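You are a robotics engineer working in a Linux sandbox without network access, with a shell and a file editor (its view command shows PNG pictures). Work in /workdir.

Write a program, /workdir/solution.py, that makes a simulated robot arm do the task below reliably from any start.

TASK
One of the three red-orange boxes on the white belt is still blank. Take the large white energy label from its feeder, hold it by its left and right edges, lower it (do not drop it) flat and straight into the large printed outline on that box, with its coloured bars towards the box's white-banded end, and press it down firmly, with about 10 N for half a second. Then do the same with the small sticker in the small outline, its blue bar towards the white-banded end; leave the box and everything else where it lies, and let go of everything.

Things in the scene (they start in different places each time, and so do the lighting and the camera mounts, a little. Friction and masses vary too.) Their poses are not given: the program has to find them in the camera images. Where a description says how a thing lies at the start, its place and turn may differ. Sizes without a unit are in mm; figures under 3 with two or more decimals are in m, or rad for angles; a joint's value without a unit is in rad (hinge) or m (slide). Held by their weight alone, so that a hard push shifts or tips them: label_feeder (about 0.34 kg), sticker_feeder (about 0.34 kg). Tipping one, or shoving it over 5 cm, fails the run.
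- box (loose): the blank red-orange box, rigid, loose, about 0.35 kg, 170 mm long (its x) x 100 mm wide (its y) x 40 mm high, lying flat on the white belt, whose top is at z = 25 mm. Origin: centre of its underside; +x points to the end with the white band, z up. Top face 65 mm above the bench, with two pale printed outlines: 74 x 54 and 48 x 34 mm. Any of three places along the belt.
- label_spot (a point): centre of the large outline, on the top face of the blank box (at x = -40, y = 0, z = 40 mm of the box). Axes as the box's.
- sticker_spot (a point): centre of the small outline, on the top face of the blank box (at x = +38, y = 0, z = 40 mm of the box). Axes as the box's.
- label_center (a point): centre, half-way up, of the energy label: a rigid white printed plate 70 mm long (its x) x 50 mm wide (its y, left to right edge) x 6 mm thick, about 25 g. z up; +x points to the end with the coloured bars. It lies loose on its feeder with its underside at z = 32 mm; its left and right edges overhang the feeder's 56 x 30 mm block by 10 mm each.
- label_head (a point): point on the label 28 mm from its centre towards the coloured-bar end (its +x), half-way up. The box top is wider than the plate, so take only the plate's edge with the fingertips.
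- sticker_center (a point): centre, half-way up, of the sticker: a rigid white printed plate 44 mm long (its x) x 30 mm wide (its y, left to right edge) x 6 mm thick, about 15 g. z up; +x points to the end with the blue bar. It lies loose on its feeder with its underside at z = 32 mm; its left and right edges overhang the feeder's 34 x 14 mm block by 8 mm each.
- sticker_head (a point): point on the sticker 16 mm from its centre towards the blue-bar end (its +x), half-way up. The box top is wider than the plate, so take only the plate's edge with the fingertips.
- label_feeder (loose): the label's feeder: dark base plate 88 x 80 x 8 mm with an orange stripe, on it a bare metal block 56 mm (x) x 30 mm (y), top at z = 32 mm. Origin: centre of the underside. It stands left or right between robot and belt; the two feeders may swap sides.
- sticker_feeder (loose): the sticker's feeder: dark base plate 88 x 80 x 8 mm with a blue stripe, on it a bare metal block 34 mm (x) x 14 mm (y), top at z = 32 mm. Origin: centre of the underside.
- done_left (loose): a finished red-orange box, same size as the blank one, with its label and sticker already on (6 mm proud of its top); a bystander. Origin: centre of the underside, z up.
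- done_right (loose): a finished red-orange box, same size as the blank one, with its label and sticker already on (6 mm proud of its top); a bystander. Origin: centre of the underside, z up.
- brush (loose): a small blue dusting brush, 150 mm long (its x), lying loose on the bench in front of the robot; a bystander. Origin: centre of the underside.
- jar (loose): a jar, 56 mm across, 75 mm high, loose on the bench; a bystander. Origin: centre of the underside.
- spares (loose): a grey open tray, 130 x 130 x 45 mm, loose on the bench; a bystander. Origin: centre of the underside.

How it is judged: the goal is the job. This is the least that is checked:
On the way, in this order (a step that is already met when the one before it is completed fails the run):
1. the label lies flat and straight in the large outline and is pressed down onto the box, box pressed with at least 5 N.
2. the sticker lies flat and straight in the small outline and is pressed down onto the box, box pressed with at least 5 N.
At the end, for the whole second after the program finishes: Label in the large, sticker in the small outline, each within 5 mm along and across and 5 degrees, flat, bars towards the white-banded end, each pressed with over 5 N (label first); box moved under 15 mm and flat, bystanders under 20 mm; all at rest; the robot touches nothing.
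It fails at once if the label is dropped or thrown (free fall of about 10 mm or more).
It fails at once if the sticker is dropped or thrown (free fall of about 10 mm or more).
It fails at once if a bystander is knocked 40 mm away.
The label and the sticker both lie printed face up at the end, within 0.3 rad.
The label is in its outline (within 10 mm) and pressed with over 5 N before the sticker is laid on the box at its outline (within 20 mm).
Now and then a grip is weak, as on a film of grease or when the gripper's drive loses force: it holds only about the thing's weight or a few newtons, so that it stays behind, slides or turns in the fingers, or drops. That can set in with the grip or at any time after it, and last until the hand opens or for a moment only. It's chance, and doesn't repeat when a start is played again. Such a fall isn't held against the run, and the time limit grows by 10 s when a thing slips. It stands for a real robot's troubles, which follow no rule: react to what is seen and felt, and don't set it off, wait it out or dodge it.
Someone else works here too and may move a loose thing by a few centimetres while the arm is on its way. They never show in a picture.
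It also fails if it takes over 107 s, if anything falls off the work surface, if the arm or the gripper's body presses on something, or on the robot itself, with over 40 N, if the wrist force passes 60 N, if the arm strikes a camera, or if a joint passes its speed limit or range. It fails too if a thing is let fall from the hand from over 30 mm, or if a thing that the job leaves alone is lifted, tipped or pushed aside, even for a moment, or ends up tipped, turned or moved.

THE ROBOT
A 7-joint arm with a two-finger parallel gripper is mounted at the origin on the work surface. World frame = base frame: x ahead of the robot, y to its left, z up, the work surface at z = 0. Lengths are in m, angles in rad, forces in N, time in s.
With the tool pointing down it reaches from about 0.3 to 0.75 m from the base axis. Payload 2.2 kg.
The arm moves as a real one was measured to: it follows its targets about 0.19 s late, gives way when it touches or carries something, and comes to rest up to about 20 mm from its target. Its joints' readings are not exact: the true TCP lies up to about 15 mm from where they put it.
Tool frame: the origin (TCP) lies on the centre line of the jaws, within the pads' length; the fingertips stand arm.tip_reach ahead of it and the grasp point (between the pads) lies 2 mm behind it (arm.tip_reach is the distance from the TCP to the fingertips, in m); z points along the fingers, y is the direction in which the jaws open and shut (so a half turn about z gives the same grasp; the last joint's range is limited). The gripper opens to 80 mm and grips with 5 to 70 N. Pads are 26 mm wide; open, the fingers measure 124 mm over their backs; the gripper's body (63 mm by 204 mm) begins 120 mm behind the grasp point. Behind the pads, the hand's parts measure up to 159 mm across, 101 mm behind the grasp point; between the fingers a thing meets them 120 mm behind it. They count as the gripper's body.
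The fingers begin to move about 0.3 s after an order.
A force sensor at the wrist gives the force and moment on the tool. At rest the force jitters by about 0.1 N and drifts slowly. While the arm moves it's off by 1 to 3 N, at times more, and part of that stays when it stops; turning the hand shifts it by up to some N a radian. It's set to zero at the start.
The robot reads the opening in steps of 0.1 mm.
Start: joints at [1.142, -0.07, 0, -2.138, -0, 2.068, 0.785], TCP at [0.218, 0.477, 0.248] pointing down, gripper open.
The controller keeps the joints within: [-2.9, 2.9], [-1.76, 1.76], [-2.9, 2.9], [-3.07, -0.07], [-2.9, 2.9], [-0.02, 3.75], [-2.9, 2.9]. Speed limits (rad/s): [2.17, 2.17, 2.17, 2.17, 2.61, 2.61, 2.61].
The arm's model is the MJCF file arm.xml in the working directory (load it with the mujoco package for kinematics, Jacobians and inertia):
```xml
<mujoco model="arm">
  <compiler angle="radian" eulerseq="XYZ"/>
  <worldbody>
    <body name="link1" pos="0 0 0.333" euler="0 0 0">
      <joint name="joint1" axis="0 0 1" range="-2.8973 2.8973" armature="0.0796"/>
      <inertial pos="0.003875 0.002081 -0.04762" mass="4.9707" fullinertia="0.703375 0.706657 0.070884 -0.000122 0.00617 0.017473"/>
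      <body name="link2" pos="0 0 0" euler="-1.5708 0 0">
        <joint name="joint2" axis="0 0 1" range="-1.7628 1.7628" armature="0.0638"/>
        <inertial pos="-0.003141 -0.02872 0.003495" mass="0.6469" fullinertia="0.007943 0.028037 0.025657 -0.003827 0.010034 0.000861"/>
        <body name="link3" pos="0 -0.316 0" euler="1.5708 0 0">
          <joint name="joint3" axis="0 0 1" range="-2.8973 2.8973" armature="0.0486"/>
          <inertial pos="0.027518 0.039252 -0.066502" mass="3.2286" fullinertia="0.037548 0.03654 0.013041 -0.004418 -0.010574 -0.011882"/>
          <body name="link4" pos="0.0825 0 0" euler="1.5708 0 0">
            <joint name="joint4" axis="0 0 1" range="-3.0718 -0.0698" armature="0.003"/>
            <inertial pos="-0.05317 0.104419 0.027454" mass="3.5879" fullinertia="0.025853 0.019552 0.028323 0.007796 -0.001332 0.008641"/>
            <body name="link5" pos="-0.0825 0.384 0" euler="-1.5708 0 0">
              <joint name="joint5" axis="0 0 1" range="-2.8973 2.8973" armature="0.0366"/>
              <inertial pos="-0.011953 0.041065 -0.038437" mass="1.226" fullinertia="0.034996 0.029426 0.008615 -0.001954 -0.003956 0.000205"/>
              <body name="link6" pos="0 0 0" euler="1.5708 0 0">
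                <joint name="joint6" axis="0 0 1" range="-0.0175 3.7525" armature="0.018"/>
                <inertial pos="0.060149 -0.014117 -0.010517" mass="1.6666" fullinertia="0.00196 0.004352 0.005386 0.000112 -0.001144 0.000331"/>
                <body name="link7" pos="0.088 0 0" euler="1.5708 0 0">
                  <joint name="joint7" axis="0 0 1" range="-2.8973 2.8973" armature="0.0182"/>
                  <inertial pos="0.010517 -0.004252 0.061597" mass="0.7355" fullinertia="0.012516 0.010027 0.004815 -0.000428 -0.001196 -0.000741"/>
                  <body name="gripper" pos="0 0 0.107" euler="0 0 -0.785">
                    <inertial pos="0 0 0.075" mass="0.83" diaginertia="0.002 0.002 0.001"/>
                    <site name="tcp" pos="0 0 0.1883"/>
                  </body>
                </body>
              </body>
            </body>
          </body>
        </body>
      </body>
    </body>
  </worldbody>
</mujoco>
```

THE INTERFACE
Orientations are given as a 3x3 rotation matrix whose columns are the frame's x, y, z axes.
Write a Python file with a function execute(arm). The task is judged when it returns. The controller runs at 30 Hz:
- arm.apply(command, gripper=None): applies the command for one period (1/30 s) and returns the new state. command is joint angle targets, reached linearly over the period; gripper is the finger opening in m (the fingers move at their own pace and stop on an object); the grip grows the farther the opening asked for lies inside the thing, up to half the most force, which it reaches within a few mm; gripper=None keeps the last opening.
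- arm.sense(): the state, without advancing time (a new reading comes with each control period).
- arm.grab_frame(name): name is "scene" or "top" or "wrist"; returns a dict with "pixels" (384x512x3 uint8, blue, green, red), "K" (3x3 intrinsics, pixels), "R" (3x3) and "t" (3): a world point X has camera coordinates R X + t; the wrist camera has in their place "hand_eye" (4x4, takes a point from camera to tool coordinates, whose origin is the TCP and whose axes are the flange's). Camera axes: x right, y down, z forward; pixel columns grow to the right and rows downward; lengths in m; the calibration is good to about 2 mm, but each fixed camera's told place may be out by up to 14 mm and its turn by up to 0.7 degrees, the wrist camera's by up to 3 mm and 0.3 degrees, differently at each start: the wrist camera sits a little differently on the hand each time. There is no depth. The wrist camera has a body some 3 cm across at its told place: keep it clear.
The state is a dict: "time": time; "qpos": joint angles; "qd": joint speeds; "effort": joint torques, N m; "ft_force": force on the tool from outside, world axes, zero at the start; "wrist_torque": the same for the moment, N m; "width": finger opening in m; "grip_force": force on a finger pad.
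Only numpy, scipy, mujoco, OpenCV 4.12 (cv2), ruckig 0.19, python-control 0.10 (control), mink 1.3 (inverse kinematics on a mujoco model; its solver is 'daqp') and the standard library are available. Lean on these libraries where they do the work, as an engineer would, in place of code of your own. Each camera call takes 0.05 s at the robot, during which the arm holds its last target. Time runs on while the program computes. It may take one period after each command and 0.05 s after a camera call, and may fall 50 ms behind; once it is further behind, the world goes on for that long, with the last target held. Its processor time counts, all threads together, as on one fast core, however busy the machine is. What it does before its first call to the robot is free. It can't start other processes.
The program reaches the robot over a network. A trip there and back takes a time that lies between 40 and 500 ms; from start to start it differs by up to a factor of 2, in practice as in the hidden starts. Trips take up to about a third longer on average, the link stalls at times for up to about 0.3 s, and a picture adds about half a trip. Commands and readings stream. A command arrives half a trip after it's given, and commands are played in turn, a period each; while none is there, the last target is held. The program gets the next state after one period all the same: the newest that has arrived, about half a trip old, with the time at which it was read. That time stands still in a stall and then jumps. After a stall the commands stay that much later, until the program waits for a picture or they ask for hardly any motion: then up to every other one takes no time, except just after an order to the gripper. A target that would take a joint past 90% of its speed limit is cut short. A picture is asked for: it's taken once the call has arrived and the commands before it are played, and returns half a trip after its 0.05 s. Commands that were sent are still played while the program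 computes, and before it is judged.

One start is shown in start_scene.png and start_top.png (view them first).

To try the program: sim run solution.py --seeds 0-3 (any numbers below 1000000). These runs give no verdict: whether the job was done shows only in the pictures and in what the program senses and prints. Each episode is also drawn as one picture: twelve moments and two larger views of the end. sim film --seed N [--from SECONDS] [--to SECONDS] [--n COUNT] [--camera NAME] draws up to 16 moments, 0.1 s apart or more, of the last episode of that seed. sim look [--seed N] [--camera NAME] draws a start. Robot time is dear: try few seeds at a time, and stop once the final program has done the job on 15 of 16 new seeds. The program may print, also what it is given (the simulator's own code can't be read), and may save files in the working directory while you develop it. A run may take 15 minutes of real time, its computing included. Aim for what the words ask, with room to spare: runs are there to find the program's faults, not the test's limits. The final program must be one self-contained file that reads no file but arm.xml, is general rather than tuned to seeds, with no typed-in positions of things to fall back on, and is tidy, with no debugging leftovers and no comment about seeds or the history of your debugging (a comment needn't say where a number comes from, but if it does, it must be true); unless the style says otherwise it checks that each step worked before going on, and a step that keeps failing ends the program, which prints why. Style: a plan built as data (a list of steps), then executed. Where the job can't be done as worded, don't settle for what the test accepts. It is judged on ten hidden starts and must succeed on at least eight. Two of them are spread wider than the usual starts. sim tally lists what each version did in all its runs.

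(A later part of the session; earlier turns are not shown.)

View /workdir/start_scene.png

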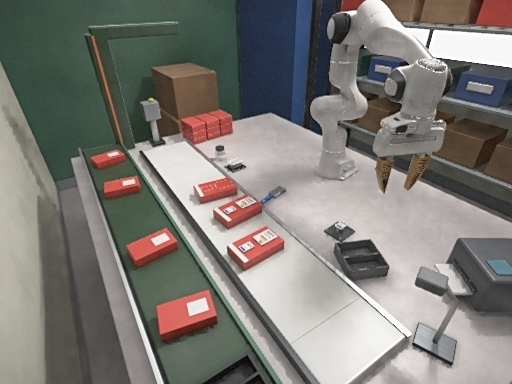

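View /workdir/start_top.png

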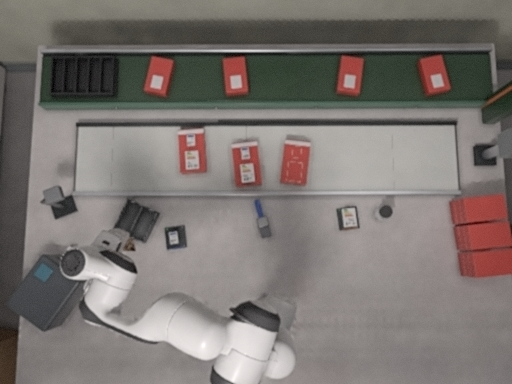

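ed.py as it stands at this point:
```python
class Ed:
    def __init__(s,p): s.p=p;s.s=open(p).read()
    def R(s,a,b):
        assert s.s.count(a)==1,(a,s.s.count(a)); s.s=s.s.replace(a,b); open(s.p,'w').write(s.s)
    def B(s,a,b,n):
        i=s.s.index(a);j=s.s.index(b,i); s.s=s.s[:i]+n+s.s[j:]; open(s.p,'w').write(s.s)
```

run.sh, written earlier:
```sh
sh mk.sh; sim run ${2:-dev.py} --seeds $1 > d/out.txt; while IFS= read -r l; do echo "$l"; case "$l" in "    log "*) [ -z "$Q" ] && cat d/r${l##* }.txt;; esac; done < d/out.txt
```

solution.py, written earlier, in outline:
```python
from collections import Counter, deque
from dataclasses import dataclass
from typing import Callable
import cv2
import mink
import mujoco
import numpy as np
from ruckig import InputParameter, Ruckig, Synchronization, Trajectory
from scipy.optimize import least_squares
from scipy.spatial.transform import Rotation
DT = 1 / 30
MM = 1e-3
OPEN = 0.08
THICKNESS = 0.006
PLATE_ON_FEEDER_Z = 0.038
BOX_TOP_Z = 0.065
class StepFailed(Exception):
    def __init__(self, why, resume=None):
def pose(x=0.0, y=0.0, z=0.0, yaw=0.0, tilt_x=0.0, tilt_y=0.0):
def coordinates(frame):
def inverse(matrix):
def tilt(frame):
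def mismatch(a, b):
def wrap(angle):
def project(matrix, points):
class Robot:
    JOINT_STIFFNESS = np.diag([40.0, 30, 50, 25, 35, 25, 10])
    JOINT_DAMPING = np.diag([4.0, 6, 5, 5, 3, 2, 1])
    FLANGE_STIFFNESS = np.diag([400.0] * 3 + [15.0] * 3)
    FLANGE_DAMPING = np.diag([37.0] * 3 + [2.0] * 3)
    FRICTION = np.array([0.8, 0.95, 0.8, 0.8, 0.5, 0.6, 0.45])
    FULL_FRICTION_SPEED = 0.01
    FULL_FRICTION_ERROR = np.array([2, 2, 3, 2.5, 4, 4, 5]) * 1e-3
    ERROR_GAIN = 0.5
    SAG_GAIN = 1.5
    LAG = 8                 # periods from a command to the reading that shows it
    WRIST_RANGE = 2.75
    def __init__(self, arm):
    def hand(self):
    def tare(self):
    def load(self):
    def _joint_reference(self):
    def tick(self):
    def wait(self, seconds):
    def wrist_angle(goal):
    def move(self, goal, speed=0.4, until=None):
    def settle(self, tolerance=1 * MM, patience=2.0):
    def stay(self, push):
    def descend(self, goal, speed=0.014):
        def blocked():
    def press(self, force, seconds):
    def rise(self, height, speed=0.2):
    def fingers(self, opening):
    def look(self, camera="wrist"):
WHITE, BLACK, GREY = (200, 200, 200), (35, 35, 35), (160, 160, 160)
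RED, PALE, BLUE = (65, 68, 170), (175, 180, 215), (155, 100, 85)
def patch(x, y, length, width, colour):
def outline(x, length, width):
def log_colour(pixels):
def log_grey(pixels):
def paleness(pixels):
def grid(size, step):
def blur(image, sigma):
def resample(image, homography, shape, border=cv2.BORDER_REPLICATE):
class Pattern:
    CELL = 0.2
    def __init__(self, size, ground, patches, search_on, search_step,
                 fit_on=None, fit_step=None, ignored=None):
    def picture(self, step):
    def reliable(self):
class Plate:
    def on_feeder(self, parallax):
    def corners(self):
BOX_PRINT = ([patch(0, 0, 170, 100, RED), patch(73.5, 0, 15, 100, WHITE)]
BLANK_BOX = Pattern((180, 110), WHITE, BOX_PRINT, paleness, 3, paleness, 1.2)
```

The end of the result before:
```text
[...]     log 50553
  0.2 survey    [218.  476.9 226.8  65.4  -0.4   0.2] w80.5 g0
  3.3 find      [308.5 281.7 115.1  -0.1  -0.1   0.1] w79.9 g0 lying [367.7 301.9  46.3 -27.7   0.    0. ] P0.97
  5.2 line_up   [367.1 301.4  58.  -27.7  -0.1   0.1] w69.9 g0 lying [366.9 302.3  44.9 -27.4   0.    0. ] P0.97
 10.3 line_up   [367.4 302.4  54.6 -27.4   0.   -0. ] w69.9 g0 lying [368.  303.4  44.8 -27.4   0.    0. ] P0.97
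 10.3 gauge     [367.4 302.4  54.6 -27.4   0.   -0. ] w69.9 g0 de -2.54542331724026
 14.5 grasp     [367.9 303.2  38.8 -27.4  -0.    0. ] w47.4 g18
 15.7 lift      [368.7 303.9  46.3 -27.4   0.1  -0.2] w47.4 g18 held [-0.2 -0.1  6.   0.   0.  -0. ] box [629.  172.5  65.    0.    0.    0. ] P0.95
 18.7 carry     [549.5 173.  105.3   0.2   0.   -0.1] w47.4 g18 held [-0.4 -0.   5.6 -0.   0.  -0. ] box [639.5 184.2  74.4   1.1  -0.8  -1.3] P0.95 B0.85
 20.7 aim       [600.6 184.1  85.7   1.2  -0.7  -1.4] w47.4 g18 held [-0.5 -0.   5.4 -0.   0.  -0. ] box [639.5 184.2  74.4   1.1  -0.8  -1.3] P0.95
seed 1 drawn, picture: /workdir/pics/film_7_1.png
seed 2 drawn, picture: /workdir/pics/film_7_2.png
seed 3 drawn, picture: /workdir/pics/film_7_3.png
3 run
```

```bash
cd /workdir; sed -i 's/def fit(s,p,g,free,\*a):/def fit(s,p,g,free,*a,**k):/; s/r=_fit(s,p,g,free,\*a)/r=_fit(s,p,g,free,*a,**k)/' src/z_dev.txt; wc -l src/*; python -c "
import pickle
from solution import *
R=[]
for k in ('54628','50553'):
    L,F=pickle.load(open(f'd/r{k}.pkl','rb'));f=[f for f in F if f[3].startswith('carry')][0];p=f[0]['pixels'][:260,120:400]
    R.append(np.hstack([p,np.uint8(np.dstack([paleness(np.float32(p))*255]*3)),np.dstack([p[...,1]]*3)]))
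cv2.imwrite('d/m.png',cv2.resize(np.vstack(R),None,fx=2,fy=2))"
```

View /workdir/d/m.png

```text
   78 src/a_head.py
  215 src/b_robot.py
  220 src/c_vision.py
  364 src/d_steps.py
   34 src/z_dev.txt
  911 total
```

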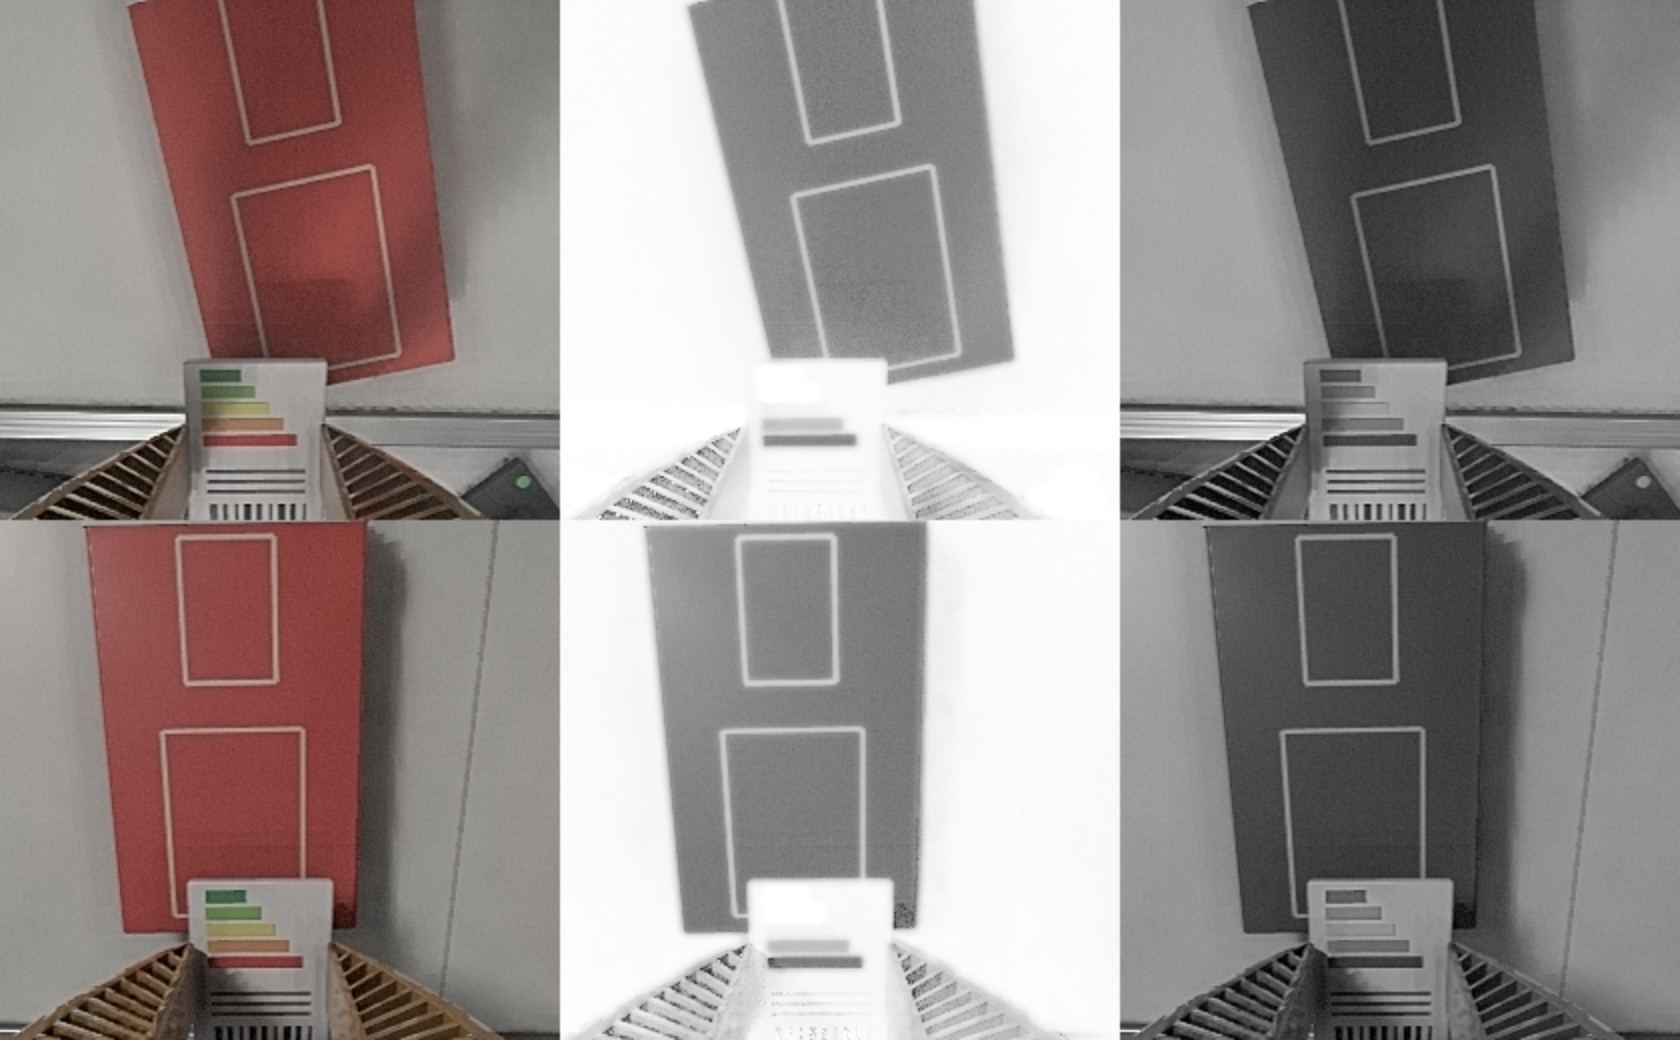

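```bash
cd /workdir; python - <<'E'
from ed import Ed
e=Ed('src/c_vision.py')
e.R('''        flat = resample(blur(self.pixels, 0.6), self._plane(centre) @ flat_cells, shape)
        flat = blur(pattern.search_on(flat), 0.7)
''','''        plane = self._plane(centre) @ flat_cells
        flat = blur(pattern.search_on(resample(blur(self.pixels, 0.6), plane, shape)), 0.7)
        flat[resample(self.visible, plane, shape, cv2.BORDER_CONSTANT) < 0.5] = template.mean()
''')
e=Ed('src/d_steps.py')
e.B("def measure","def gripping",'''def measure(view, pattern, guess):
    """Score and pose of the pattern near `guess`, whose slope is kept unless clearly wrong."""
    score, frame = view.fit(pattern, guess, LEVEL)
    if score > 0.3:
        sloped_score, sloped = view.fit(pattern, frame, ANY_WAY)
        if sloped_score > score + 0.01 and tilt(inverse(frame) @ sloped) > np.radians(5):
            return sloped_score, sloped
    return score, frame


def detect(view, pattern, centre, extent, accept=lambda frame: True):
    """The best acceptable fit round `centre`, facing either way; None if there is no good one."""
    fits = [measure(view, pattern, guess) for yaw in (0, np.pi)
            for _, guess in view.search(pattern, centre @ pose(yaw=yaw), (extent, extent), count=2)]
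    good = [(score, frame) for score, frame in fits if score > GOOD_FIT and accept(frame)]
    return max(good, key=lambda fit: fit[0])[1] if good else None


def track(view, pattern, guess):
    """The pose of a thing that should be at or near `guess`, or None."""
    score, frame = measure(view, pattern, guess)
    return frame if score > GOOD_FIT + 0.1 else detect(view, pattern, guess, 0.025)


''')
e.R("(0.16, 0.55), np.pi / 2,","(0.16, 0.55),");e.R("(0.18, 0.55), np.pi / 2,","(0.18, 0.55),")
e.B("    robot.rise(TRAVEL_Z)\n    robot.move(pose(job.box","def aim",'''    robot.rise(TRAVEL_Z)
    for back, height in ((0.05, 0.125), (0.07, 0.18)):
        robot.move(pose(job.box[0, 3] - back, job.box[1, 3], height), speed=0.3, until=note_loss)
        robot.settle(tolerance=10 * MM)
        if lost_at and not gripping(job, plate):
            job.places[plate] = lost_at[:1]
            raise StepFailed("it fell on the way", find)
        view = look_while_holding(job, plate)
        box = detect(view, plate.box_top, pose(*job.box[:3, 3]), 0.07)
        if box is not None:
            _, job.box = view.fit(plate.box_top, box, ANY_WAY)
            return
    raise StepFailed("the box is not to be seen")


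''')
e=Ed('src/c_vision.py')
e.R("extent, turn=np.pi, count=1)","extent, count)")
e.R("and `turn` of it","and a quarter turn of it")
e.R("np.linspace(-turn, turn, 2 * round(turn / np.radians(10)) + 1)","np.radians(np.arange(-90, 90, 10))")
E
sh run.sh 1-3
```

```text
seed 1: ran (60.16 s, 3.14 s of it while the program computed)
  peaks (forces smoothed over 0.04 s; joint_speed as a share of its limit): {'wrist_N': 9.97, 'joint_speed': 0.55}
  printed:
    label: pressed with 9.4 N
    label: lies 1.6 mm, 0.3 deg off its outline's centre
    sticker: pressed with 9.5 N
    sticker: lies 2.4 mm, 0.3 deg off its outline's centre
    Done: label and sticker are on the box.
    log 54628
  0.1 survey    [218.  476.9 226.8  65.4  -0.4   0.2] w80.5 g0
  3.2 find      [322.7 223.7 114.7  -0.1  -0.    0.2] w79.9 g0 lying [396.7 211.3  45.1 -48.6   0.    0. ] P0.97 P0.13 P0.24 P0.10
  5.6 line_up   [395.9 210.8  56.8 -48.6  -0.1   0.2] w69.9 g0 lying [398.6 211.9  43.6 -48.3   0.    0. ] P0.97
 10.6 line_up   [398.5 211.9  53.8 -48.3   0.   -0. ] w69.9 g0 lying [400.2 212.6  44.2 -48.    0.    0. ] P0.97
 10.6 gauge     [398.5 211.9  53.8 -48.3   0.   -0. ] w69.9 g0 de -1.3566996873251858
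 12.9 grasp     [399.7 212.3  39.9 -48.   -0.    0. ] w47.3 g14
 14.2 lift      [401.3 213.2  45.7 -48.    0.   -0.1] w47.3 g14 held [ 0.   2.   4.5  0.2  0.1 -0. ] box [570.9 347.8  65.   10.    0.    0. ] P0.96
 17.3 carry     [521.2 348.  124.    0.2   0.1   0. ] w47.3 g14 held [-0.   2.   4.3  0.1  0.1 -0. ] box [592.8 334.2  72.9  11.8   0.5  -1. ] P0.96 B0.98 B0.20 B0.22 B0.10
 20.8 aim       [553.4 324.1  85.1  11.8   0.5  -0.9] w47.3 g14 held [-0.2  2.   4.1  0.2  0.1 -0. ] box [593.  333.4  72.9  11.9   0.5  -1. ] P0.96 B0.99
 22.6 lower     [555.3 324.6  75.1  11.8   0.6  -1.2] w47.3 g14 held [-0.1  2.   4.4  0.1  0.1 -0. ] box [592.8 333.4  72.9  11.8   0.5  -1. ] P0.97 B0.99
 24.9 press     [555.2 324.6  74.5  11.8   0.6  -1.1] w47.3 g16 held [-0.1  2.   4.4  0.1  0.1 -0. ] box [592.8 333.4  72.9  11.8   0.5  -1. ] P0.96
 26.2 release   [558.5 326.5  87.3  11.8   0.8  -1.6] w69.9 g0
 26.8 inspect   [556.3 325.2  89.8  11.8   0.6  -1.2] w69.9 g0 lying [554.7 326.5  78.5  11.5   0.5  -1. ] P0.96 B0.98
 26.8 press_on_top [556.3 325.2  89.8  11.8   0.6  -1.2] w69.9 g0
 30.4 find      [ 268.  -239.2  116.3   -0.1   -0.1   -0.1] w79.9 g0 lying [ 337.3 -270.4   44.7    2.9    0.     0. ] P0.95 P0.12 P0.09 P0.18
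 32.4 line_up   [ 336.8 -271.2   57.1    2.9   -0.     0.1] w50.0 g0 lying [ 337.9 -268.5   43.     2.7    0.     0. ] P0.96
 36.9 line_up   [ 337.9 -268.5   53.5    2.7   -0.1    0. ] w50.0 g0 lying [ 339.2 -269.5   43.5    2.7    0.     0. ] P0.95
 36.9 gauge     [ 337.9 -268.5   53.5    2.7   -0.1    0. ] w50.0 g0 de -0.9151865870842546
 39.1 grasp     [ 339.1 -269.4   39.9    2.7    0.     0.1] w27.3 g13
 40.4 lift      [ 339.4 -269.6   45.2    2.6   -0.1   -0. ] w27.3 g13 held [ 0.1 -1.2  3.3  3.2 -7.4  1.5] box [593.1 333.4  72.9  11.8   0.5  -1. ] P0.78 P0.78 P0.17 P0.12 P0.12
 44.9 carry     [543.3 333.9 123.6   0.1   0.   -0. ] w27.3 g13 held [ 0.9 -1.6  5.1  2.1 -7.4  1.5] box [593.8 333.9  72.3  11.8  -0.   -1.3] P0.83 P0.83 P0.07 P0.09 P0.63 B0.99 B0.01 B0.04 B0.50
 51.1 aim       [631.6 339.7  90.3  11.9   1.2  -4.6] w27.3 g13 held [-0.9  2.   0.4  0.1 -0.4  3.4] box [592.7 334.4  72.3  12.   -0.   -1.3] P0.82 P0.94 P0.22 P0.15 P0.13 B0.97 P0.95 B0.98
 53.3 lower     [631.9 340.7  75.8  11.9   1.2  -4.7] w27.3 g14 held [ 0.6  2.   4.2  0.3 -0.4  3.4] box [592.4 334.4  72.3  11.9  -0.   -1.3] P0.97 B0.98
 55.5 press     [632.  340.7  75.9  11.9   1.2  -4.7] w27.3 g14 held [ 0.6  2.   4.2  0.3 -0.4  3.4] box [592.4 334.4  72.3  11.9  -0.   -1.3] P0.97
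 56.8 release   [633.4 341.3  87.8  11.8   1.3  -4.9] w50.0 g0
 57.4 inspect   [632.9 341.   90.4  11.8   1.2  -4.8] w50.0 g0 lying [632.  342.8  80.2  12.1  -0.   -1.3] P0.95 B0.97
 57.4 press_on_top [632.9 341.   90.4  11.8   1.2  -4.8] w50.0 g0
 58.7 withdraw  [632.4 339.8 145.   11.7   1.1  -4.8] w50.0 g0
seed 2: ran (83.61 s, 3.27 s of it while the program computed)
  peaks (forces smoothed over 0.04 s; joint_speed as a share of its limit): {'wrist_N': 10.13, 'joint_speed': 0.66}
  printed:
    label: lies 1.4 mm, 0.3 deg off its outline's centre
    press_on_top label failed: it lies 4.5 mm, 0.3 deg off its outline's centre
    label: pressed with 9.0 N
    label: lies 2.0 mm, 0.1 deg off its outline's centre
    sticker: pressed with 9.2 N
    sticker: lies 1.4 mm, 0.1 deg off its outline's centre
    Done: label and sticker are on the box.
    log 98124
  0.3 survey    [218.  476.9 226.8  65.4  -0.4   0.2] w80.5 g0
  4.4 find      [ 330.9 -344.7  114.4   -0.     0.1    0.1] w79.9 g0 lying [ 374.5 -354.1   43.9   32.7    0.     0. ] P0.97 P0.09 P0.22 P0.26
  6.6 line_up   [ 373.7 -354.2   55.5   32.7    0.1    0.1] w69.9 g0 lying [ 375.6 -353.1   43.6   32.4    0.     0. ] P0.96
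 11.7 line_up   [ 375.6 -353.1   55.5   32.4    0.     0.1] w69.9 g0 lying [ 376.7 -354.1   43.8   32.6    0.     0. ] P0.96
 11.7 gauge     [ 375.6 -353.1   55.5   32.4    0.     0.1] w69.9 g0 de -0.8230783665481232
 14.1 grasp     [ 376.5 -354.    39.4   32.4    0.     0. ] w47.4 g17
 15.4 lift      [ 376.5 -354.    45.5   32.4   -0.    -0. ] w47.4 g17 held [ 0.2 -0.5  4.3 -0.2 -0.  -0. ] box [626.8  90.2  65.  -10.    0.    0. ] P0.96
 19.4 carry     [576.3  91.5 125.    0.2   0.   -0. ] w47.4 g17 held [ 0.4 -0.7  4.8 -0.2 -0.  -0. ] box [620.3  86.4  70.5 -13.2  -1.4  -1.7] P0.96 B0.98 B-0.01 B0.54 B0.04
 22.3 aim       [581.1  97.1  82.  -12.8  -1.3  -1.6] w47.4 g17 held [ 0.3 -0.7  4.6 -0.2 -0.  -0. ] box [619.7  88.1  70.5 -13.2  -1.4  -1.7] P0.96 B0.99
 24.0 lower     [581.7  97.3  74.  -13.   -1.3  -1.9] w47.4 g17 held [ 0.6 -0.7  5.3 -0.2 -0.  -0. ] box [619.5  88.1  70.4 -13.2  -1.4  -1.7] P0.96 B0.98
 26.6 press     [581.5  97.3  73.5 -13.   -1.3  -1.8] w47.4 g18 held [ 0.6 -0.7  5.3 -0.2 -0.  -0. ] box [619.5  88.1  70.4 -13.2  -1.4  -1.7] P0.96
 27.9 release   [582.8  97.4  80.6 -13.   -1.2  -2.1] w69.9 g0
 28.8 inspect   [581.5  96.9  87.9 -13.   -1.3  -1.9] w69.9 g0 lying [581.8  96.6  78.  -12.7  -1.4  -1.7] P0.97 B0.98
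 36.2 inspect   [583.3  97.   89.4 -12.8  -1.3  -2.1] w69.9 g0 lying [584.9  97.2  78.2 -12.6  -1.4  -1.7] P0.96 B0.98
 36.2 press_on_top [583.3  97.   89.4 -12.8  -1.3  -2.1] w69.9 g0
 37.2 line_up   [584.3  97.   89.7 -12.3  -1.4  -1.7] w69.9 g0 lying [585.2  97.1  78.9 -12.6  -1.4  -1.7] P0.96
 37.2 gauge     [584.3  97.   89.7 -12.3  -1.4  -1.7] w69.9 g0 de -0.8230783665481232
 41.1 grasp     [585.7  97.2  75.2 -12.6  -1.4  -1.7] w47.2 g10
 42.2 lift      [584.7  96.9  80.4 -12.6  -1.4  -1.6] w47.2 g10 held [-0.9 -0.7  3.  -0.1 -0.   0. ] box [619.6  88.   70.4 -12.9  -1.4  -1.7] P0.97
 44.6 carry     [568.8  87.7 125.   -0.3  -0.1   0. ] w47.2 g10 held [-0.8 -0.6  3.3 -0.1 -0.   0. ] box [620.4  87.1  71.  -13.1  -1.5  -1.4] P0.96 B0.98 B0.01 B0.62 B0.44
 47.5 aim       [582.4  96.2  84.5 -13.   -1.4  -1.5] w47.2 g10 held [-0.9 -0.7  3.  -0.  -0.   0. ] box [619.7  88.1  71.  -13.1  -1.5  -1.4] P0.96 B0.99
 49.3 lower     [583.3  97.5  74.9 -13.1  -1.4  -1.6] w47.2 g11 held [-1.  -0.7  3.  -0.1 -0.   0. ] box [619.5  88.2  71.  -13.1  -1.5  -1.4] P0.96 B0.99
 51.2 press     [583.4  97.5  74.9 -13.1  -1.4  -1.6] w47.3 g11 held [-1.  -0.7  3.  -0.1 -0.   0. ] box [619.5  88.2  71.  -13.1  -1.5  -1.4] P0.96
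 52.5 release   [585.   97.7  81.2 -13.1  -1.3  -1.9] w69.9 g0
 53.4 inspect   [584.   97.3  88.1 -13.1  -1.4  -1.7] w69.9 g0 lying [582.3  97.2  78.2 -13.2  -1.5  -1.4] P0.96 B0.99
 53.4 press_on_top [584.   97.3  88.1 -13.1  -1.4  -1.7] w69.9 g0
 56.5 find      [276.2 328.9 117.4   0.1  -0.2  -0.1] w79.9 g0 lying [318.  333.8  43.6 -16.1   0.    0. ] P0.94 P0.11 P0.09 P0.17
 58.8 line_up   [317.6 333.2  55.9 -16.2  -0.1  -0. ] w50.0 g0 lying [318.  334.5  43.3 -15.8   0.    0. ] P0.95
 63.4 line_up   [318.4 334.5  54.1 -15.8  -0.    0. ] w50.0 g0 lying [319.4 335.7  43.4 -16.    0.    0. ] P0.95
 63.4 gauge     [318.4 334.5  54.1 -15.8  -0.    0. ] w50.0 g0 de -0.9498570097487141
 67.6 grasp     [319.3 335.7  38.9 -15.9   0.    0. ] w27.4 g17
 68.7 lift      [319.7 336.1  46.7 -15.9   0.1  -0.1] w27.4 g17 held [ 0.4 -0.7  5.5 -0.   0.  -0. ] box [619.4  88.   71.  -13.   -1.5  -1.4] P0.92
 71.9 carry     [570.5  88.2 125.7  -0.3   0.1  -0.1] w27.4 g17 held [ 0.2 -0.6  5.1 -0.1  0.  -0. ] box [620.6  86.7  71.  -12.8  -0.7  -1.1] P0.94 B0.99 B0.02 B0.47 B0.01
 74.6 aim       [658.2  79.2  84.1 -12.8  -0.6  -1. ] w27.4 g17 held [-0.8 -0.5  2.5 -0.   0.  -0. ] box [619.9  88.6  71.  -12.8  -0.7  -1.1] P0.93 B0.96
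 76.6 lower     [657.9  80.2  73.8 -12.7  -0.6  -1. ] w27.4 g17 held [-0.8 -0.5  2.7  0.   0.  -0. ] box [619.7  88.7  71.  -12.9  -0.7  -1.1] P0.94 B0.97
 78.8 press     [657.9  80.2  73.9 -12.7  -0.6  -1. ] w27.4 g17 held [-0.8 -0.5  2.7  0.   0.  -0. ] box [619.7  88.7  71.  -12.9  -0.7  -1.1] P0.93
 80.1 release   [658.7  80.3  82.7 -12.7  -0.6  -1.1] w50.0 g0
 80.8 inspect   [658.2  80.3  90.3 -12.7  -0.6  -1. ] w50.0 g0 lying [658.2  79.5  79.4 -12.9  -0.7  -1.1] P0.95 B0.97
 80.8 press_on_top [658.2  80.3  90.3 -12.7  -0.6  -1. ] w50.0 g0
 82.1 withdraw  [657.6  79.9 145.5 -12.8  -0.7  -1.1] w50.0 g0
seed 3: ran (63.92 s, 2.23 s of it while the program computed)
  peaks (forces smoothed over 0.04 s; joint_speed as a share of its limit): {'wrist_N': 9.85, 'joint_speed': 0.55}
  printed:
    label: pressed with 9.0 N
    label: lies 1.1 mm, 0.0 deg off its outline's centre
    lift sticker failed: the grip is weak or too shallow
    sticker: pressed with 8.9 N
    sticker: lies 1.5 mm, 0.3 deg off its outline's centre
    Done: label and sticker are on the box.
    log 50553
  0.2 survey    [218.  476.9 226.8  65.4  -0.4   0.2] w80.5 g0
  3.2 find      [308.6 281.7 115.1  -0.1  -0.1   0.1] w79.9 g0 lying [367.7 301.9  46.3 -27.6   0.    0. ] P0.97 P0.04 P0.06 P0.21
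  5.2 line_up   [367.1 301.4  58.1 -27.7  -0.1   0.1] w69.9 g0 lying [366.9 302.3  44.8 -27.4   0.    0. ] P0.97
 10.2 line_up   [367.4 302.4  54.6 -27.5   0.   -0. ] w69.9 g0 lying [367.8 303.3  44.7 -27.4   0.    0. ] P0.97
 10.2 gauge     [367.4 302.4  54.6 -27.5   0.   -0. ] w69.9 g0 de -2.3584661523016193
 14.6 grasp     [367.6 303.1  38.7 -27.4  -0.    0. ] w47.4 g18
 15.7 lift      [368.4 303.7  46.6 -27.4   0.1  -0.2] w47.4 g18 held [ 0.1 -0.1  6.3  0.2  0.  -0. ] box [629.  172.5  65.    0.    0.    0. ] P0.95
 18.7 carry     [579.3 172.7 125.1   0.5   0.   -0.1] w47.4 g18 held [-0.1 -0.   6.1  0.1  0.  -0. ] box [639.6 184.5  74.2   1.   -1.   -0.9] P0.95 B0.98 B-0.05 B0.58 B0.23
 20.4 aim       [599.5 183.7  85.1   1.1  -1.   -0.8] w47.4 g18 held [-0.2  0.   5.9  0.1  0.  -0. ] box [639.1 185.8  74.1   1.   -1.   -0.9] P0.95 B0.99
 22.6 lower     [600.2 184.8  73.1   1.   -0.9  -1. ] w47.4 g18 held [-0.  -0.   6.4  0.1  0.  -0. ] box [638.8 186.   74.1   1.1  -1.   -0.9] P0.95 B0.99
 24.4 press     [600.2 184.8  73.2   1.   -0.9  -1. ] w47.4 g18 held [-0.  -0.   6.4  0.1  0.  -0. ] box [638.8 186.   74.1   1.1  -1.   -0.9] P0.95
 25.7 release   [602.4 185.3  86.4   0.9  -0.8  -1.3] w69.9 g0
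 26.4 inspect   [601.1 184.8  91.2   0.9  -0.9  -1.1] w69.9 g0 lying [600.2 185.   79.3   1.1  -1.   -0.9] P0.97 B0.99
 26.4 press_on_top [601.1 184.8  91.2   0.9  -0.9  -1.1] w69.9 g0
 30.4 find      [ 238.7 -346.4  115.4    0.    -0.1    0.1] w79.9 g0 lying [ 293.7 -342.2   45.2  -56.6    0.     0. ] P0.95 P0.06 P0.17 P0.12
 33.0 line_up   [ 293.6 -342.3   57.8  -56.4    0.     0.1] w50.0 g0 lying [ 294.3 -340.5   44.6  -56.7    0.     0. ] P0.93
 37.5 line_up   [ 295.1 -340.9   54.6  -56.8   -0.1   -0.1] w50.0 g0 lying [ 294.7 -341.    44.2  -56.7    0.     0. ] P0.96
 37.5 gauge     [ 295.1 -340.9   54.6  -56.8   -0.1   -0.1] w50.0 g0 de -2.4065130333237663
 39.9 grasp     [ 294.7 -340.8   38.5  -56.8    0.1    0.1] w27.4 g18
 43.1 lift      [ 295.3 -341.6   46.4  -56.8   -0.2   -0.1] w50.0 g0 held [-0.7 -0.   3.8  0.2  0.  -0.1] box [639.2 186.   74.1   1.2  -1.   -0.9] P0.93
 44.1 line_up   [ 294.3 -340.5   53.6  -56.8   -0.    -0. ] w50.0 g0 lying [ 294.8 -341.3   45.   -56.9    0.     0. ] P0.94
 44.1 gauge     [ 294.3 -340.5   53.6  -56.8   -0.    -0. ] w50.0 g0 de -2.4065130333237663
 46.4 grasp     [ 294.5 -340.9   39.4  -56.9    0.     0. ] w27.3 g15
 47.6 lift      [ 295.  -341.6   45.3  -56.9   -0.1   -0. ] w27.3 g15 held [ 0.7 -0.1  6.5 -0.2  0.  -0. ] box [639.2 186.   74.1   1.2  -1.   -0.9] P0.94
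 51.7 carry     [589.9 185.1 124.2   0.1  -0.   -0. ] w27.3 g15 held [-0.1 -0.1  4.3  0.1  0.  -0. ] box [639.6 185.5  73.9   1.2  -0.4  -0.8] P0.91 B0.99 B-0.00 B0.49 B0.04
 55.1 aim       [678.  186.9  87.3   1.3  -0.3  -0.8] w27.3 g15 held [-0.1 -0.1  4.5  0.1  0.  -0. ] box [639.  186.6  73.9   1.3  -0.4  -0.8] P0.93 B0.96
 57.3 lower     [678.3 186.9  74.8   1.3  -0.3  -0.9] w27.4 g16 held [-0.2 -0.1  4.3  0.1  0.  -0. ] box [639.  186.6  73.9   1.3  -0.4  -0.8] P0.93 B0.97
 59.1 press     [678.3 186.9  74.9   1.3  -0.3  -0.9] w27.4 g16 held [-0.2 -0.1  4.3  0.1  0.  -0. ] box [639.  186.6  73.9   1.3  -0.4  -0.8] P0.92
 60.5 release   [679.9 187.2  88.1   1.2  -0.3  -1.1] w50.0 g0
 61.1 inspect   [679.3 187.   91.6   1.2  -0.3  -1. ] w50.0 g0 lying [678.5 186.8  79.7   1.1  -0.4  -0.8] P0.95 B0.96
 61.1 press_on_top [679.3 187.   91.6   1.2  -0.3  -1. ] w50.0 g0
 62.5 withdraw  [678.3 186.5 145.1   1.2  -0.3  -1. ] w50.0 g0
seed 1 drawn, picture: /workdir/pics/film_10_1.png
seed 2 drawn, picture: /workdir/pics/film_10_2.png
seed 3 drawn, picture: /workdir/pics/film_10_3.png
3 run
```

```bash
cd /workdir; python -c "
import pickle,numpy as np
np.set_printoptions(precision=1,suppress=True,linewidth=200)
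L,F=pickle.load(open('d/r98124.pkl','rb'))
for l in L[::3]:
    t=l['time']
    if 22.9<t<24.2 or 26.5<t<28 or 30.8<t<35.3: print('%.2f'%t,l['tag'][:7],l['x'][:3]*1e3,l['h'][:3]*1e3,l['h'][4:]*57.3,l['ft_force'],'%.1f'%l['push'],'w%.0f'%(l['width']*1e3))"
cat > tv3.py <<'E'
import pickle,glob
from solution import *
np.set_printoptions(precision=1,suppress=True,linewidth=200)
S=lambda T:coordinates(T)*([1e3]*3+[57.3]*3)
for k in glob.glob('d/r*.pkl'):
  L,F=pickle.load(open(k,'rb'));print(k)
  for f in F:
    n=f[3].split()
    if n[0] not in('lift','carry','aim','lower','press') or n[1]=='label':continue
    p=STICKER;v=View(*f[:3]);v.visible[:]=1;s,h=v.fit(p.face,v.hand@pose(z=.004),LEVEL);print(n,round(s,2),S(inverse(v.hand)@h))
E
python tv3.py
```

```text
22.93 lower l [581.   96.7  75. ] [580.4  97.1  79.5] [-1.3 -1.7] [-1.8 -1.  -0.1] 0.0 w47
23.03 lower l [580.9  96.8  73.6] [580.3  97.1  78.3] [-1.2 -1.7] [-2.  -0.9 -0. ] 0.0 w47
23.14 lower l [580.9  96.9  72.2] [580.4  97.2  76.8] [-1.3 -1.7] [-2.  -1.   0.4] 0.0 w47
23.24 lower l [580.9  97.   70.8] [580.5  97.1  75. ] [-1.3 -1.7] [-1.9 -1.  -0.1] 0.0 w47
23.34 lower l [580.9  97.1  69.4] [580.8  97.1  74. ] [-1.3 -1.7] [-2.4 -0.9  3.1] 0.0 w47
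23.43 lower l [581.1  97.2  74.1] [581.1  97.2  74.1] [-1.3 -1.8] [-2.4 -0.8  2.4] 3.0 w47
23.54 lower l [581.1  97.2  74.1] [581.3  97.2  74. ] [-1.3 -1.8] [-2.6 -0.9  3.2] 3.0 w47
23.63 lower l [581.1  97.2  74.1] [581.6  97.3  74. ] [-1.3 -1.9] [-2.7 -1.   4.1] 3.0 w47
24.12 press l [581.1  97.2  74.1] [581.7  97.3  74. ] [-1.3 -1.9] [-2.4 -1.   4.3] 3.0 w47
26.68 release [581.1  97.2  74.1] [581.5  97.3  73.5] [-1.3 -1.8] [-1.7 -0.9  1.8] 0.5 w47
26.77 release [581.1  97.2  74.1] [581.5  97.3  73.5] [-1.3 -1.8] [-1.8 -0.9  1.9] 0.5 w47
26.88 release [581.1  97.2  74.1] [581.5  97.3  73.5] [-1.3 -1.8] [-1.8 -1.   1.8] 0.5 w47
26.96 release [581.1  97.2  74.1] [581.5  97.3  73.5] [-1.3 -1.8] [-1.9 -0.9  1.8] 0.5 w47
27.07 release [581.1  97.2  74.1] [581.5  97.3  73.5] [-1.3 -1.8] [-1.8 -0.9  1.8] 0.5 w47
27.18 release [581.1  97.2  74.1] [581.5  97.3  73.5] [-1.3 -1.8] [-1.9 -1.1 -0.3] 0.5 w52
27.27 release [581.1  97.2  74.1] [581.5  97.3  73.5] [-1.3 -1.8] [-2.  -1.  -0.2] 0.5 w61
27.37 release [581.1  97.2  74.1] [581.5  97.3  73.5] [-1.3 -1.8] [-2.2 -0.8  0.3] 0.5 w69
27.48 release [581.5  97.3  73.9] [581.5  97.3  73.5] [-1.3 -1.8] [-1.9 -1.1  0.2] 0.0 w70
27.57 release [581.5  97.3  76.7] [581.5  97.3  73.5] [-1.3 -1.8] [-2.  -1.3 -0.1] 0.0 w70
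27.68 release [581.5  97.3  81.3] [581.5  97.3  73.5] [-1.3 -1.8] [-1.9 -1.2  0.2] 0.0 w70
27.77 release [581.5  97.3  85.4] [581.7  97.3  74. ] [-1.3 -1.9] [-1.9 -1.1 -0.4] 0.0 w70
27.88 release [581.5  97.3  87. ] [582.5  97.4  77.3] [-1.2 -2.1] [-2.2 -1.2 -0.3] 0.0 w70
27.97 inspect [581.5  97.3  87.1] [582.9  97.4  81.9] [-1.2 -2.1] [-1.5 -0.7  0.2] 0.0 w70
30.88 press_o [581.7  96.8  82.8] [581.2  96.8  87.9] [-1.4 -1.6] [-1.9 -1.  -0.2] 0.0 w3
30.99 press_o [581.7  96.7  81.4] [580.9  96.7  87.3] [-1.4 -1.6] [-2.  -1.1 -0. ] 0.0 w3
31.10 press_o [581.8  96.7  80. ] [580.8  96.7  87.1] [-1.4 -1.5] [-1.9 -1.   0.1] 0.0 w3
31.18 press_o [581.8  96.7  78.6] [580.7  96.7  86.9] [-1.4 -1.5] [-2.1 -1.   0.2] 0.0 w3
31.29 press_o [581.8  96.6  77.2] [580.4  96.6  85.9] [-1.4 -1.4] [-1.9 -1.   0.2] 0.0 w3
31.39 press_o [581.9  96.6  75.8] [580.   96.6  84.7] [-1.4 -1.3] [-1.9 -0.8  0.2] 0.0 w3
31.50 press_o [581.9  96.6  74.4] [580.4  96.7  82.8] [-1.4 -1.4] [-1.9 -0.9  0.1] 0.0 w3
31.59 press_o [582.   96.5  73. ] [580.7  96.8  80.7] [-1.4 -1.4] [-1.9 -1.2 -0.1] 0.0 w3
31.70 press_o [582.   96.5  71.6] [580.8  96.9  77.9] [-1.4 -1.4] [-1.9 -0.8  0.3] 0.0 w3
31.80 press_o [582.   96.5  70.2] [581.1  97.   76.6] [-1.4 -1.5] [-2.6 -1.3  5.1] 0.0 w3
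31.90 press_o [582.1  96.4  68.8] [581.9  97.2  76.8] [-1.3 -1.7] [-2.7 -0.9  3.5] 0.0 w3
32.00 press_o [581.9  97.2  76.8] [582.3  97.3  76.7] [-1.3 -1.8] [-3.4 -1.1  5.3] 3.0 w3
32.08 press_o [581.9  97.2  76.8] [582.7  97.4  76.6] [-1.3 -1.9] [-3.3 -1.1  5.7] 3.0 w3
32.20 press_o [581.9  97.2  76.8] [583.1  97.4  76.5] [-1.3 -2. ] [-3.7 -0.8  6.9] 3.0 w3
32.30 press_o [581.9  97.2  76.8] [583.4  97.4  76.5] [-1.3 -2.1] [-3.7 -0.8  7.8] 4.6 w3
32.40 press_o [581.9  97.2  76.8] [583.5  97.4  76.4] [-1.3 -2.1] [-3.8 -0.8  8.8] 6.9 w3
32.48 press_o [581.9  97.2  76.8] [583.6  97.4  76.6] [-1.3 -2.1] [-3.1 -0.8  5.9] 9.2 w3
32.59 press_o [581.9  97.2  76.8] [583.6  97.4  76.6] [-1.3 -2.1] [-3.3 -0.9  5.8] 10.0 w3
32.70 press_o [581.9  97.2  76.8] [583.6  97.4  76.6] [-1.3 -2.1] [-2.8 -0.7  6. ] 10.0 w3
32.80 press_o [581.9  97.2  76.8] [583.4  97.4  76.4] [-1.3 -2.1] [-2.2 -0.7  8.1] 10.0 w3
32.90 press_o [581.9  97.2  76.8] [583.4  97.4  76.3] [-1.3 -2.1] [-2.1 -0.6  9.1] 10.4 w3
32.99 press_o [581.9  97.2  76.8] [583.4  97.4  76.3] [-1.3 -2.1] [-2.  -0.6  9.3] 10.6 w3
33.09 press_o [581.9  97.2  76.8] [583.4  97.4  76.3] [-1.3 -2.1] [-2.1 -0.6  9.2] 10.8 w3
33.17 press_o [581.9  97.2  76.8] [583.4  97.4  76.3] [-1.3 -2.1] [-2.1 -0.6  9.4] 11.0 w3
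33.30 press_o [581.9  97.2  76.8] [583.4  97.4  76.3] [-1.3 -2.1] [-2.  -0.6  9.7] 11.1 w3
33.39 press_o [581.9  97.2  76.8] [583.4  97.4  76.3] [-1.3 -2.1] [-2.  -0.5  9.9] 11.2 w3
33.49 press_o [581.9  97.2  76.8] [583.4  97.4  76.2] [-1.3 -2.1] [-2.  -0.6  9.9] 8.8 w3
33.60 press_o [581.9  97.2  76.8] [583.4  97.4  76.2] [-1.3 -2.1] [-2.1 -0.5 10.1] 5.2 w3
33.69 press_o [581.9  97.2  76.8] [583.4  97.4  76.2] [-1.3 -2.1] [-2.1 -0.6 10.1] 1.7 w3
33.80 press_o [583.4  97.4  76.3] [583.4  97.4  76.2] [-1.3 -2.1] [-2.  -0.6 10.1] 0.0 w3
33.88 press_o [583.4  97.4  78.1] [583.5  97.4  76.5] [-1.3 -2.1] [-2.9 -0.8  7.6] 0.0 w3
33.99 press_o [583.4  97.4  82.3] [583.7  97.4  76.8] [-1.3 -2.1] [-2.9 -0.9  4.4] 0.0 w3
34.10 press_o [583.4  97.4  86.7] [583.8  97.5  77.2] [-1.3 -2.2] [-2.1 -0.7  0.9] 0.0 w3
34.20 press_o [583.4  97.4  89. ] [583.8  97.4  78.6] [-1.3 -2.2] [-1.9 -0.9 -0.3] 0.0 w3
34.29 press_o [583.4  97.4  89.2] [583.7  97.3  81.5] [-1.3 -2.1] [-1.5 -0.9  0.3] 0.0 w3
34.40 press_o [583.4  97.4  89.2] [583.6  97.2  85.1] [-1.3 -2.1] [-2.  -0.7  0.5] 0.0 w3
34.47 press_o [583.4  97.4  89.2] [583.5  97.1  86.3] [-1.3 -2.1] [-1.7 -0.8  0.2] 0.0 w3
34.58 press_o [583.4  97.4  89.2] [583.2  97.   86.7] [-1.3 -2. ] [-1.9 -0.8 -0.3] 0.0 w3
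34.68 press_o [583.4  97.4  89.2] [583.1  97.   87.5] [-1.3 -2. ] [-2.  -0.9 -0.3] 0.0 w3
34.80 press_o [583.4  97.4  89.2] [583.2  97.   88.5] [-1.3 -2. ] [-1.8 -1.   0. ] 0.0 w3
34.90 press_o [583.4  97.4  89.2] [583.3  97.   89.1] [-1.3 -2.1] [-2.1 -1.  -0.1] 0.0 w11
35.00 press_o [583.4  97.4  89.2] [583.3  97.   89.4] [-1.3 -2.1] [-2.2 -0.9  0.1] 0.0 w20
35.10 press_o [583.4  97.4  89.2] [583.3  97.   89.4] [-1.3 -2.1] [-2.  -0.9 -0. ] 0.0 w30
35.20 press_o [583.4  97.4  89.2] [583.3  97.   89.4] [-1.3 -2.1] [-2.1 -0.9 -0.1] 0.0 w40
d/r98124.pkl
['lift', 'sticker'] 0.91 [ 0.3 -0.7  5.3 -0.2  0.   0. ]
['carry', 'sticker'] 0.94 [ 0.3 -0.6  5.5 -0.3  0.   0. ]
['aim', 'sticker'] 0.94 [-0.6 -0.5  3.  -0.   0.   0. ]
['lower', 'sticker'] 0.94 [-0.4 -0.6  3.9 -0.1  0.   0. ]
['press', 'sticker'] 0.94 [-0.4 -0.6  3.9 -0.2  0.   0. ]
d/r54628.pkl
['lift', 'sticker'] 0.94 [0.1 2.1 3.3 0.2 0.  0. ]
['carry', 'sticker'] 0.95 [ 0.1  2.   3.  -0.2  0.   0. ]
['aim', 'sticker'] 0.96 [0.3 2.  3.7 0.1 0.  0. ]
['aim', 'sticker'] 0.95 [ 0.3  2.   3.7  0.1  0.  -0. ]
['lower', 'sticker'] 0.96 [ 1.5  1.9  6.6  0.1  0.  -0. ]
['press', 'sticker'] 0.96 [1.6 1.9 6.9 0.1 0.  0. ]
d/r50742.pkl
['carry', 'sticker'] 0.94 [-0.2 -0.7  6.3  0.1  0.   0. ]
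['aim', 'sticker'] 0.94 [-0.2 -0.6  6.2  0.1  0.   0. ]
['aim', 'sticker'] 0.94 [-0.2 -0.6  6.2  0.1  0.   0. ]
['lower', 'sticker'] 0.94 [ 0.2 -0.7  7.1  0.1  0.   0. ]
['press', 'sticker'] 0.94 [ 0.1 -0.7  7.  -0.   0.   0. ]
d/r50553.pkl
['lift', 'sticker'] 0.93 [-0.2 -0.1  5.2  0.1  0.   0. ]
['lift', 'sticker'] 0.95 [ 0.4 -0.1  5.9 -0.1  0.   0. ]
['carry', 'sticker'] 0.91 [-0.1 -0.1  4.5  0.1  0.   0. ]
['aim', 'sticker'] 0.93 [ 0.1 -0.1  5.   0.1  0.   0. ]
['lower', 'sticker'] 0.93 [ 0.2 -0.1  5.4  0.1  0.   0. ]
['press', 'sticker'] 0.92 [ 0.6 -0.1  6.5 -0.   0.   0. ]
```

```bash
cd /workdir; python - <<'E'
from ed import Ed
e=Ed('src/c_vision.py')
e.B("        self.hand = hand\n","    def hide(",'''        self.hand, self.opening = hand, opening
        self.camera = frame["K"] @ np.c_[frame["R"], frame["t"]]

    def without_fingers(self):
        for side in (-1, 1):
            self.hide(self.hand, [[x, side * (self.opening / 2 + y), z] for x in (-0.013, 0.013)
                                  for y, z in ((0, 0), (0.003, 0), (0, 0.11), (0.04, 0.11))])
        return self

''')
e.R("(42, 27)","(42, 26.5)")
e=Ed('src/b_robot.py')
e.R("tolerance=1 * MM, patience=2.0","tolerance=1 * MM, patience=1.5")
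e.R('rests within `tolerance` of its target, or patience runs out','rests within `tolerance` (per axis) or patience runs out')
e.R("offset = np.linalg.norm(","offset = np.abs(");e.R("still and offset < tolerance","still and np.all(offset < tolerance)")
e.R("speed=0.014","speed=0.008");e.R("np.ptp(heights) < 0.5 * MM","np.ptp(heights) < 0.4 * MM");e.R("(2.5 if halted else 7.0)","(1.8 if halted else 6.0)")
e.R("self.stay(push=3.0)","self.stay(self.RESTING_PUSH)");e.R("np.linspace(self.push, 0.5, 10)","np.linspace(self.push, self.RESTING_PUSH, 10)")
e.R("    WRIST_RANGE = 2.75\n","    WRIST_RANGE = 2.75\n    RESTING_PUSH = 2.5\n")
e.R("np.linspace(self.push, force, 10)","np.linspace(self.push, 1.12 * force, 10)")
e.R("if np.abs(speeds[-self.LAG - 3:]).max() < 0.15:",'if np.abs([*speeds[-self.LAG - 3:], self.state["qd"]]).max() < 0.15:')
e.R("        return achieved\n","        self.wait(self.LAG * DT)\n        return achieved\n")
e=Ed('src/d_steps.py')
e.R("HOVER = 0.012","HOVER = 0.010");e.R("BITE = 0.0031","BITE = 0.0033")
e.B("def bite","def check_hold","")
e.R('''    frame = track(view, plate.face, view.hand @ job.held)
    if frame is not None:
        job.held = inverse(view.hand) @ frame
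    view.hide(view.hand @ job.held, plate.corners())
    return view
''','''    frame = track(view, plate.face, view.hand @ pose(*coordinates(job.held)[:4]))
    if frame is not None:
        job.held = inverse(view.hand) @ frame
    view.hide(view.hand @ job.held, plate.corners())
    return view.without_fingers()
''')
e.R("        view = robot.look()\n        for height","        view = robot.look().without_fingers()\n        for height")
e.R("        expected, job.lying = job.lying, track(robot.look(), plate","        view = robot.look().without_fingers()\n        expected, job.lying = job.lying, track(view, plate")
e.R("    view = robot.look()\n    job.places","    view = robot.look().without_fingers()\n    job.places")
e.R("tolerance=0.7 * MM","tolerance=(2 * MM, 2 * MM, 0.5 * MM)")
e.R("speed=0.02)","speed=0.015)")
e.R('''    look_while_holding(job, plate)
    if robot.state["grip_force"] < FIRM_GRIP or bite(job, plate, job.held) < 1.6 * MM:
        robot.descend(start)
''','''    if robot.state["grip_force"] < FIRM_GRIP:
        if gripping(job, plate):
            robot.descend(start)
''')
e.R("the grip is weak or too shallow","the grip did not hold")
e.B("def press(job","def inspect",'''def press(job, plate):
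    """Press through the grip. If that falls short, press_on_top makes up for it."""
    job.pressed_with = job.robot.press(PRESS_FORCE, PRESS_TIME)


def release(job, plate):
    """Let go. If the hand's load stays on the box, the fingertips took the press, not the plate."""
    robot = job.robot
    load, height = robot.load(), robot.hand()[2, 3]
    robot.fingers(plate.width + CLEARANCE)
    if robot.state["width"] < plate.width + 0.005:
        raise StepFailed("the fingers do not open")
    relieved = robot.load() < min(1.2, load - 1.2)
    if not relieved and robot.hand()[2, 3] > height - 0.8 * MM:
        job.pressed_with = 0.0
    robot.rise(job.spot(plate)[2, 3] + HOVER)


''')
e.R("self.pressed = False","self.pressed_with = 0.0");e.R("    job.pressed = False\n","")
e.B("    if job.pressed:\n        return","def withdraw",'''    if not job.pressed_with:
        print(f"{plate.name}: the grip did not carry the press; pressing on top")
        robot, top = job.robot, grasp_pose(job, plate)
        robot.move(top @ pose(z=HOVER / 2))
        robot.fingers(CLOSED)
        if robot.descend(top @ pose(z=-OVERTRAVEL)):
            job.pressed_with = robot.press(PRESS_FORCE, PRESS_TIME)
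        robot.rise(top[2, 3] + HOVER)
        robot.fingers(plate.width + CLEARANCE)
        inspect(job, plate)
    if not job.pressed_with:
        raise StepFailed("the pressing force was not reached")
    print(f"{plate.name}: pressed with {job.pressed_with:.1f} N")


''')
e.R("robot.fingers(0.003)","robot.fingers(CLOSED)");e.R("z=-0.016","z=-OVERTRAVEL");e.R("z=-0.014","z=-OVERTRAVEL")
e.R("HOVER = 0.010\n","HOVER = 0.010\nOVERTRAVEL = 0.014          # how far past a surface's expected height to feel for it\n")
Ed('src/a_head.py').R("OPEN = 0.08","OPEN, CLOSED = 0.08, 0.003")
e=Ed('src/z_dev.txt');e.R("('carry','aim','lower','press','lift')","('carry','aim','lower')");e.R("'w%.1f g%.0f'%(","'F%.1f w%.1f g%.0f'%(r.load(),")
E
Q=1 sh run.sh 4-9
```

```text
seed 4: ran (56.31 s, 2.39 s of it while the program computed)
  peaks (forces smoothed over 0.04 s; joint_speed as a share of its limit): {'wrist_N': 9.88, 'joint_speed': 0.68}
  printed:
    label: lies 2.2 mm, 0.4 deg off its outline's centre
    label: pressed with 9.1 N
    sticker: lies 1.3 mm, 0.3 deg off its outline's centre
    sticker: pressed with 9.3 N
    Done: label and sticker are on the box.
    log 09226
seed 5: ran (54.95 s, 2.49 s of it while the program computed)
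  peaks (forces smoothed over 0.04 s; joint_speed as a share of its limit): {'wrist_N': 9.67, 'joint_speed': 0.41}
  printed:
    label: lies 1.8 mm, 0.1 deg off its outline's centre
    label: pressed with 9.8 N
    sticker: lies 2.0 mm, 0.2 deg off its outline's centre
    sticker: pressed with 9.4 N
    Done: label and sticker are on the box.
    log 83245
seed 6: ran (56.13 s, 2.45 s of it while the program computed)
  peaks (forces smoothed over 0.04 s; joint_speed as a share of its limit): {'wrist_N': 10.09, 'joint_speed': 0.43}
  printed:
    label: lies 2.1 mm, 0.0 deg off its outline's centre
    label: pressed with 10.4 N
    sticker: lies 2.2 mm, 0.0 deg off its outline's centre
    sticker: pressed with 9.2 N
    Done: label and sticker are on the box.
    log 09954
seed 7: ran (66.96 s, 2.62 s of it while the program computed)
  peaks (forces smoothed over 0.04 s; joint_speed as a share of its limit): {'wrist_N': 10.46, 'joint_speed': 0.46}
  printed:
    label: lies 0.2 mm, 0.2 deg off its outline's centre
    label: pressed with 9.4 N
    sticker: lies 1.8 mm, 0.7 deg off its outline's centre
    sticker: the grip did not carry the press; pressing on top
    sticker: lies 2.0 mm, 1.1 deg off its outline's centre
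    sticker: pressed with 9.8 N
    Done: label and sticker are on the box.
    log 12022
seed 8: ran (56.88 s, 2.58 s of it while the program computed)
  peaks (forces smoothed over 0.04 s; joint_speed as a share of its limit): {'wrist_N': 9.64, 'joint_speed': 0.49}
  printed:
    label: lies 1.9 mm, 0.1 deg off its outline's centre
    label: pressed with 9.4 N
    sticker: lies 3.0 mm, 0.2 deg off its outline's centre
    sticker: pressed with 9.4 N
    Done: label and sticker are on the box.
    log 99145
seed 9: ran (66.22 s, 2.6 s of it while the program computed)
  peaks (forces smoothed over 0.04 s; joint_speed as a share of its limit): {'wrist_N': 10.02, 'joint_speed': 0.5}
  printed:
    lower label failed: it landed 2.8 mm, 0.1 deg off
    label: lies 1.2 mm, 0.0 deg off its outline's centre
    label: pressed with 10.3 N
    lower sticker failed: it landed 2.6 mm, 0.2 deg off
    sticker: lies 1.8 mm, 0.1 deg off its outline's centre
    sticker: pressed with 9.5 N
    Done: label and sticker are on the box.
    log 40051
seed 4 drawn, picture: /workdir/pics/film_16_4.png
seed 5 drawn, picture: /workdir/pics/film_16_5.png
seed 6 drawn, picture: /workdir/pics/film_16_6.png
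seed 7 drawn, picture: /workdir/pics/film_16_7.png
seed 8 drawn, picture: /workdir/pics/film_16_8.png
seed 9 drawn, picture: /workdir/pics/film_16_9.png
6 run
```

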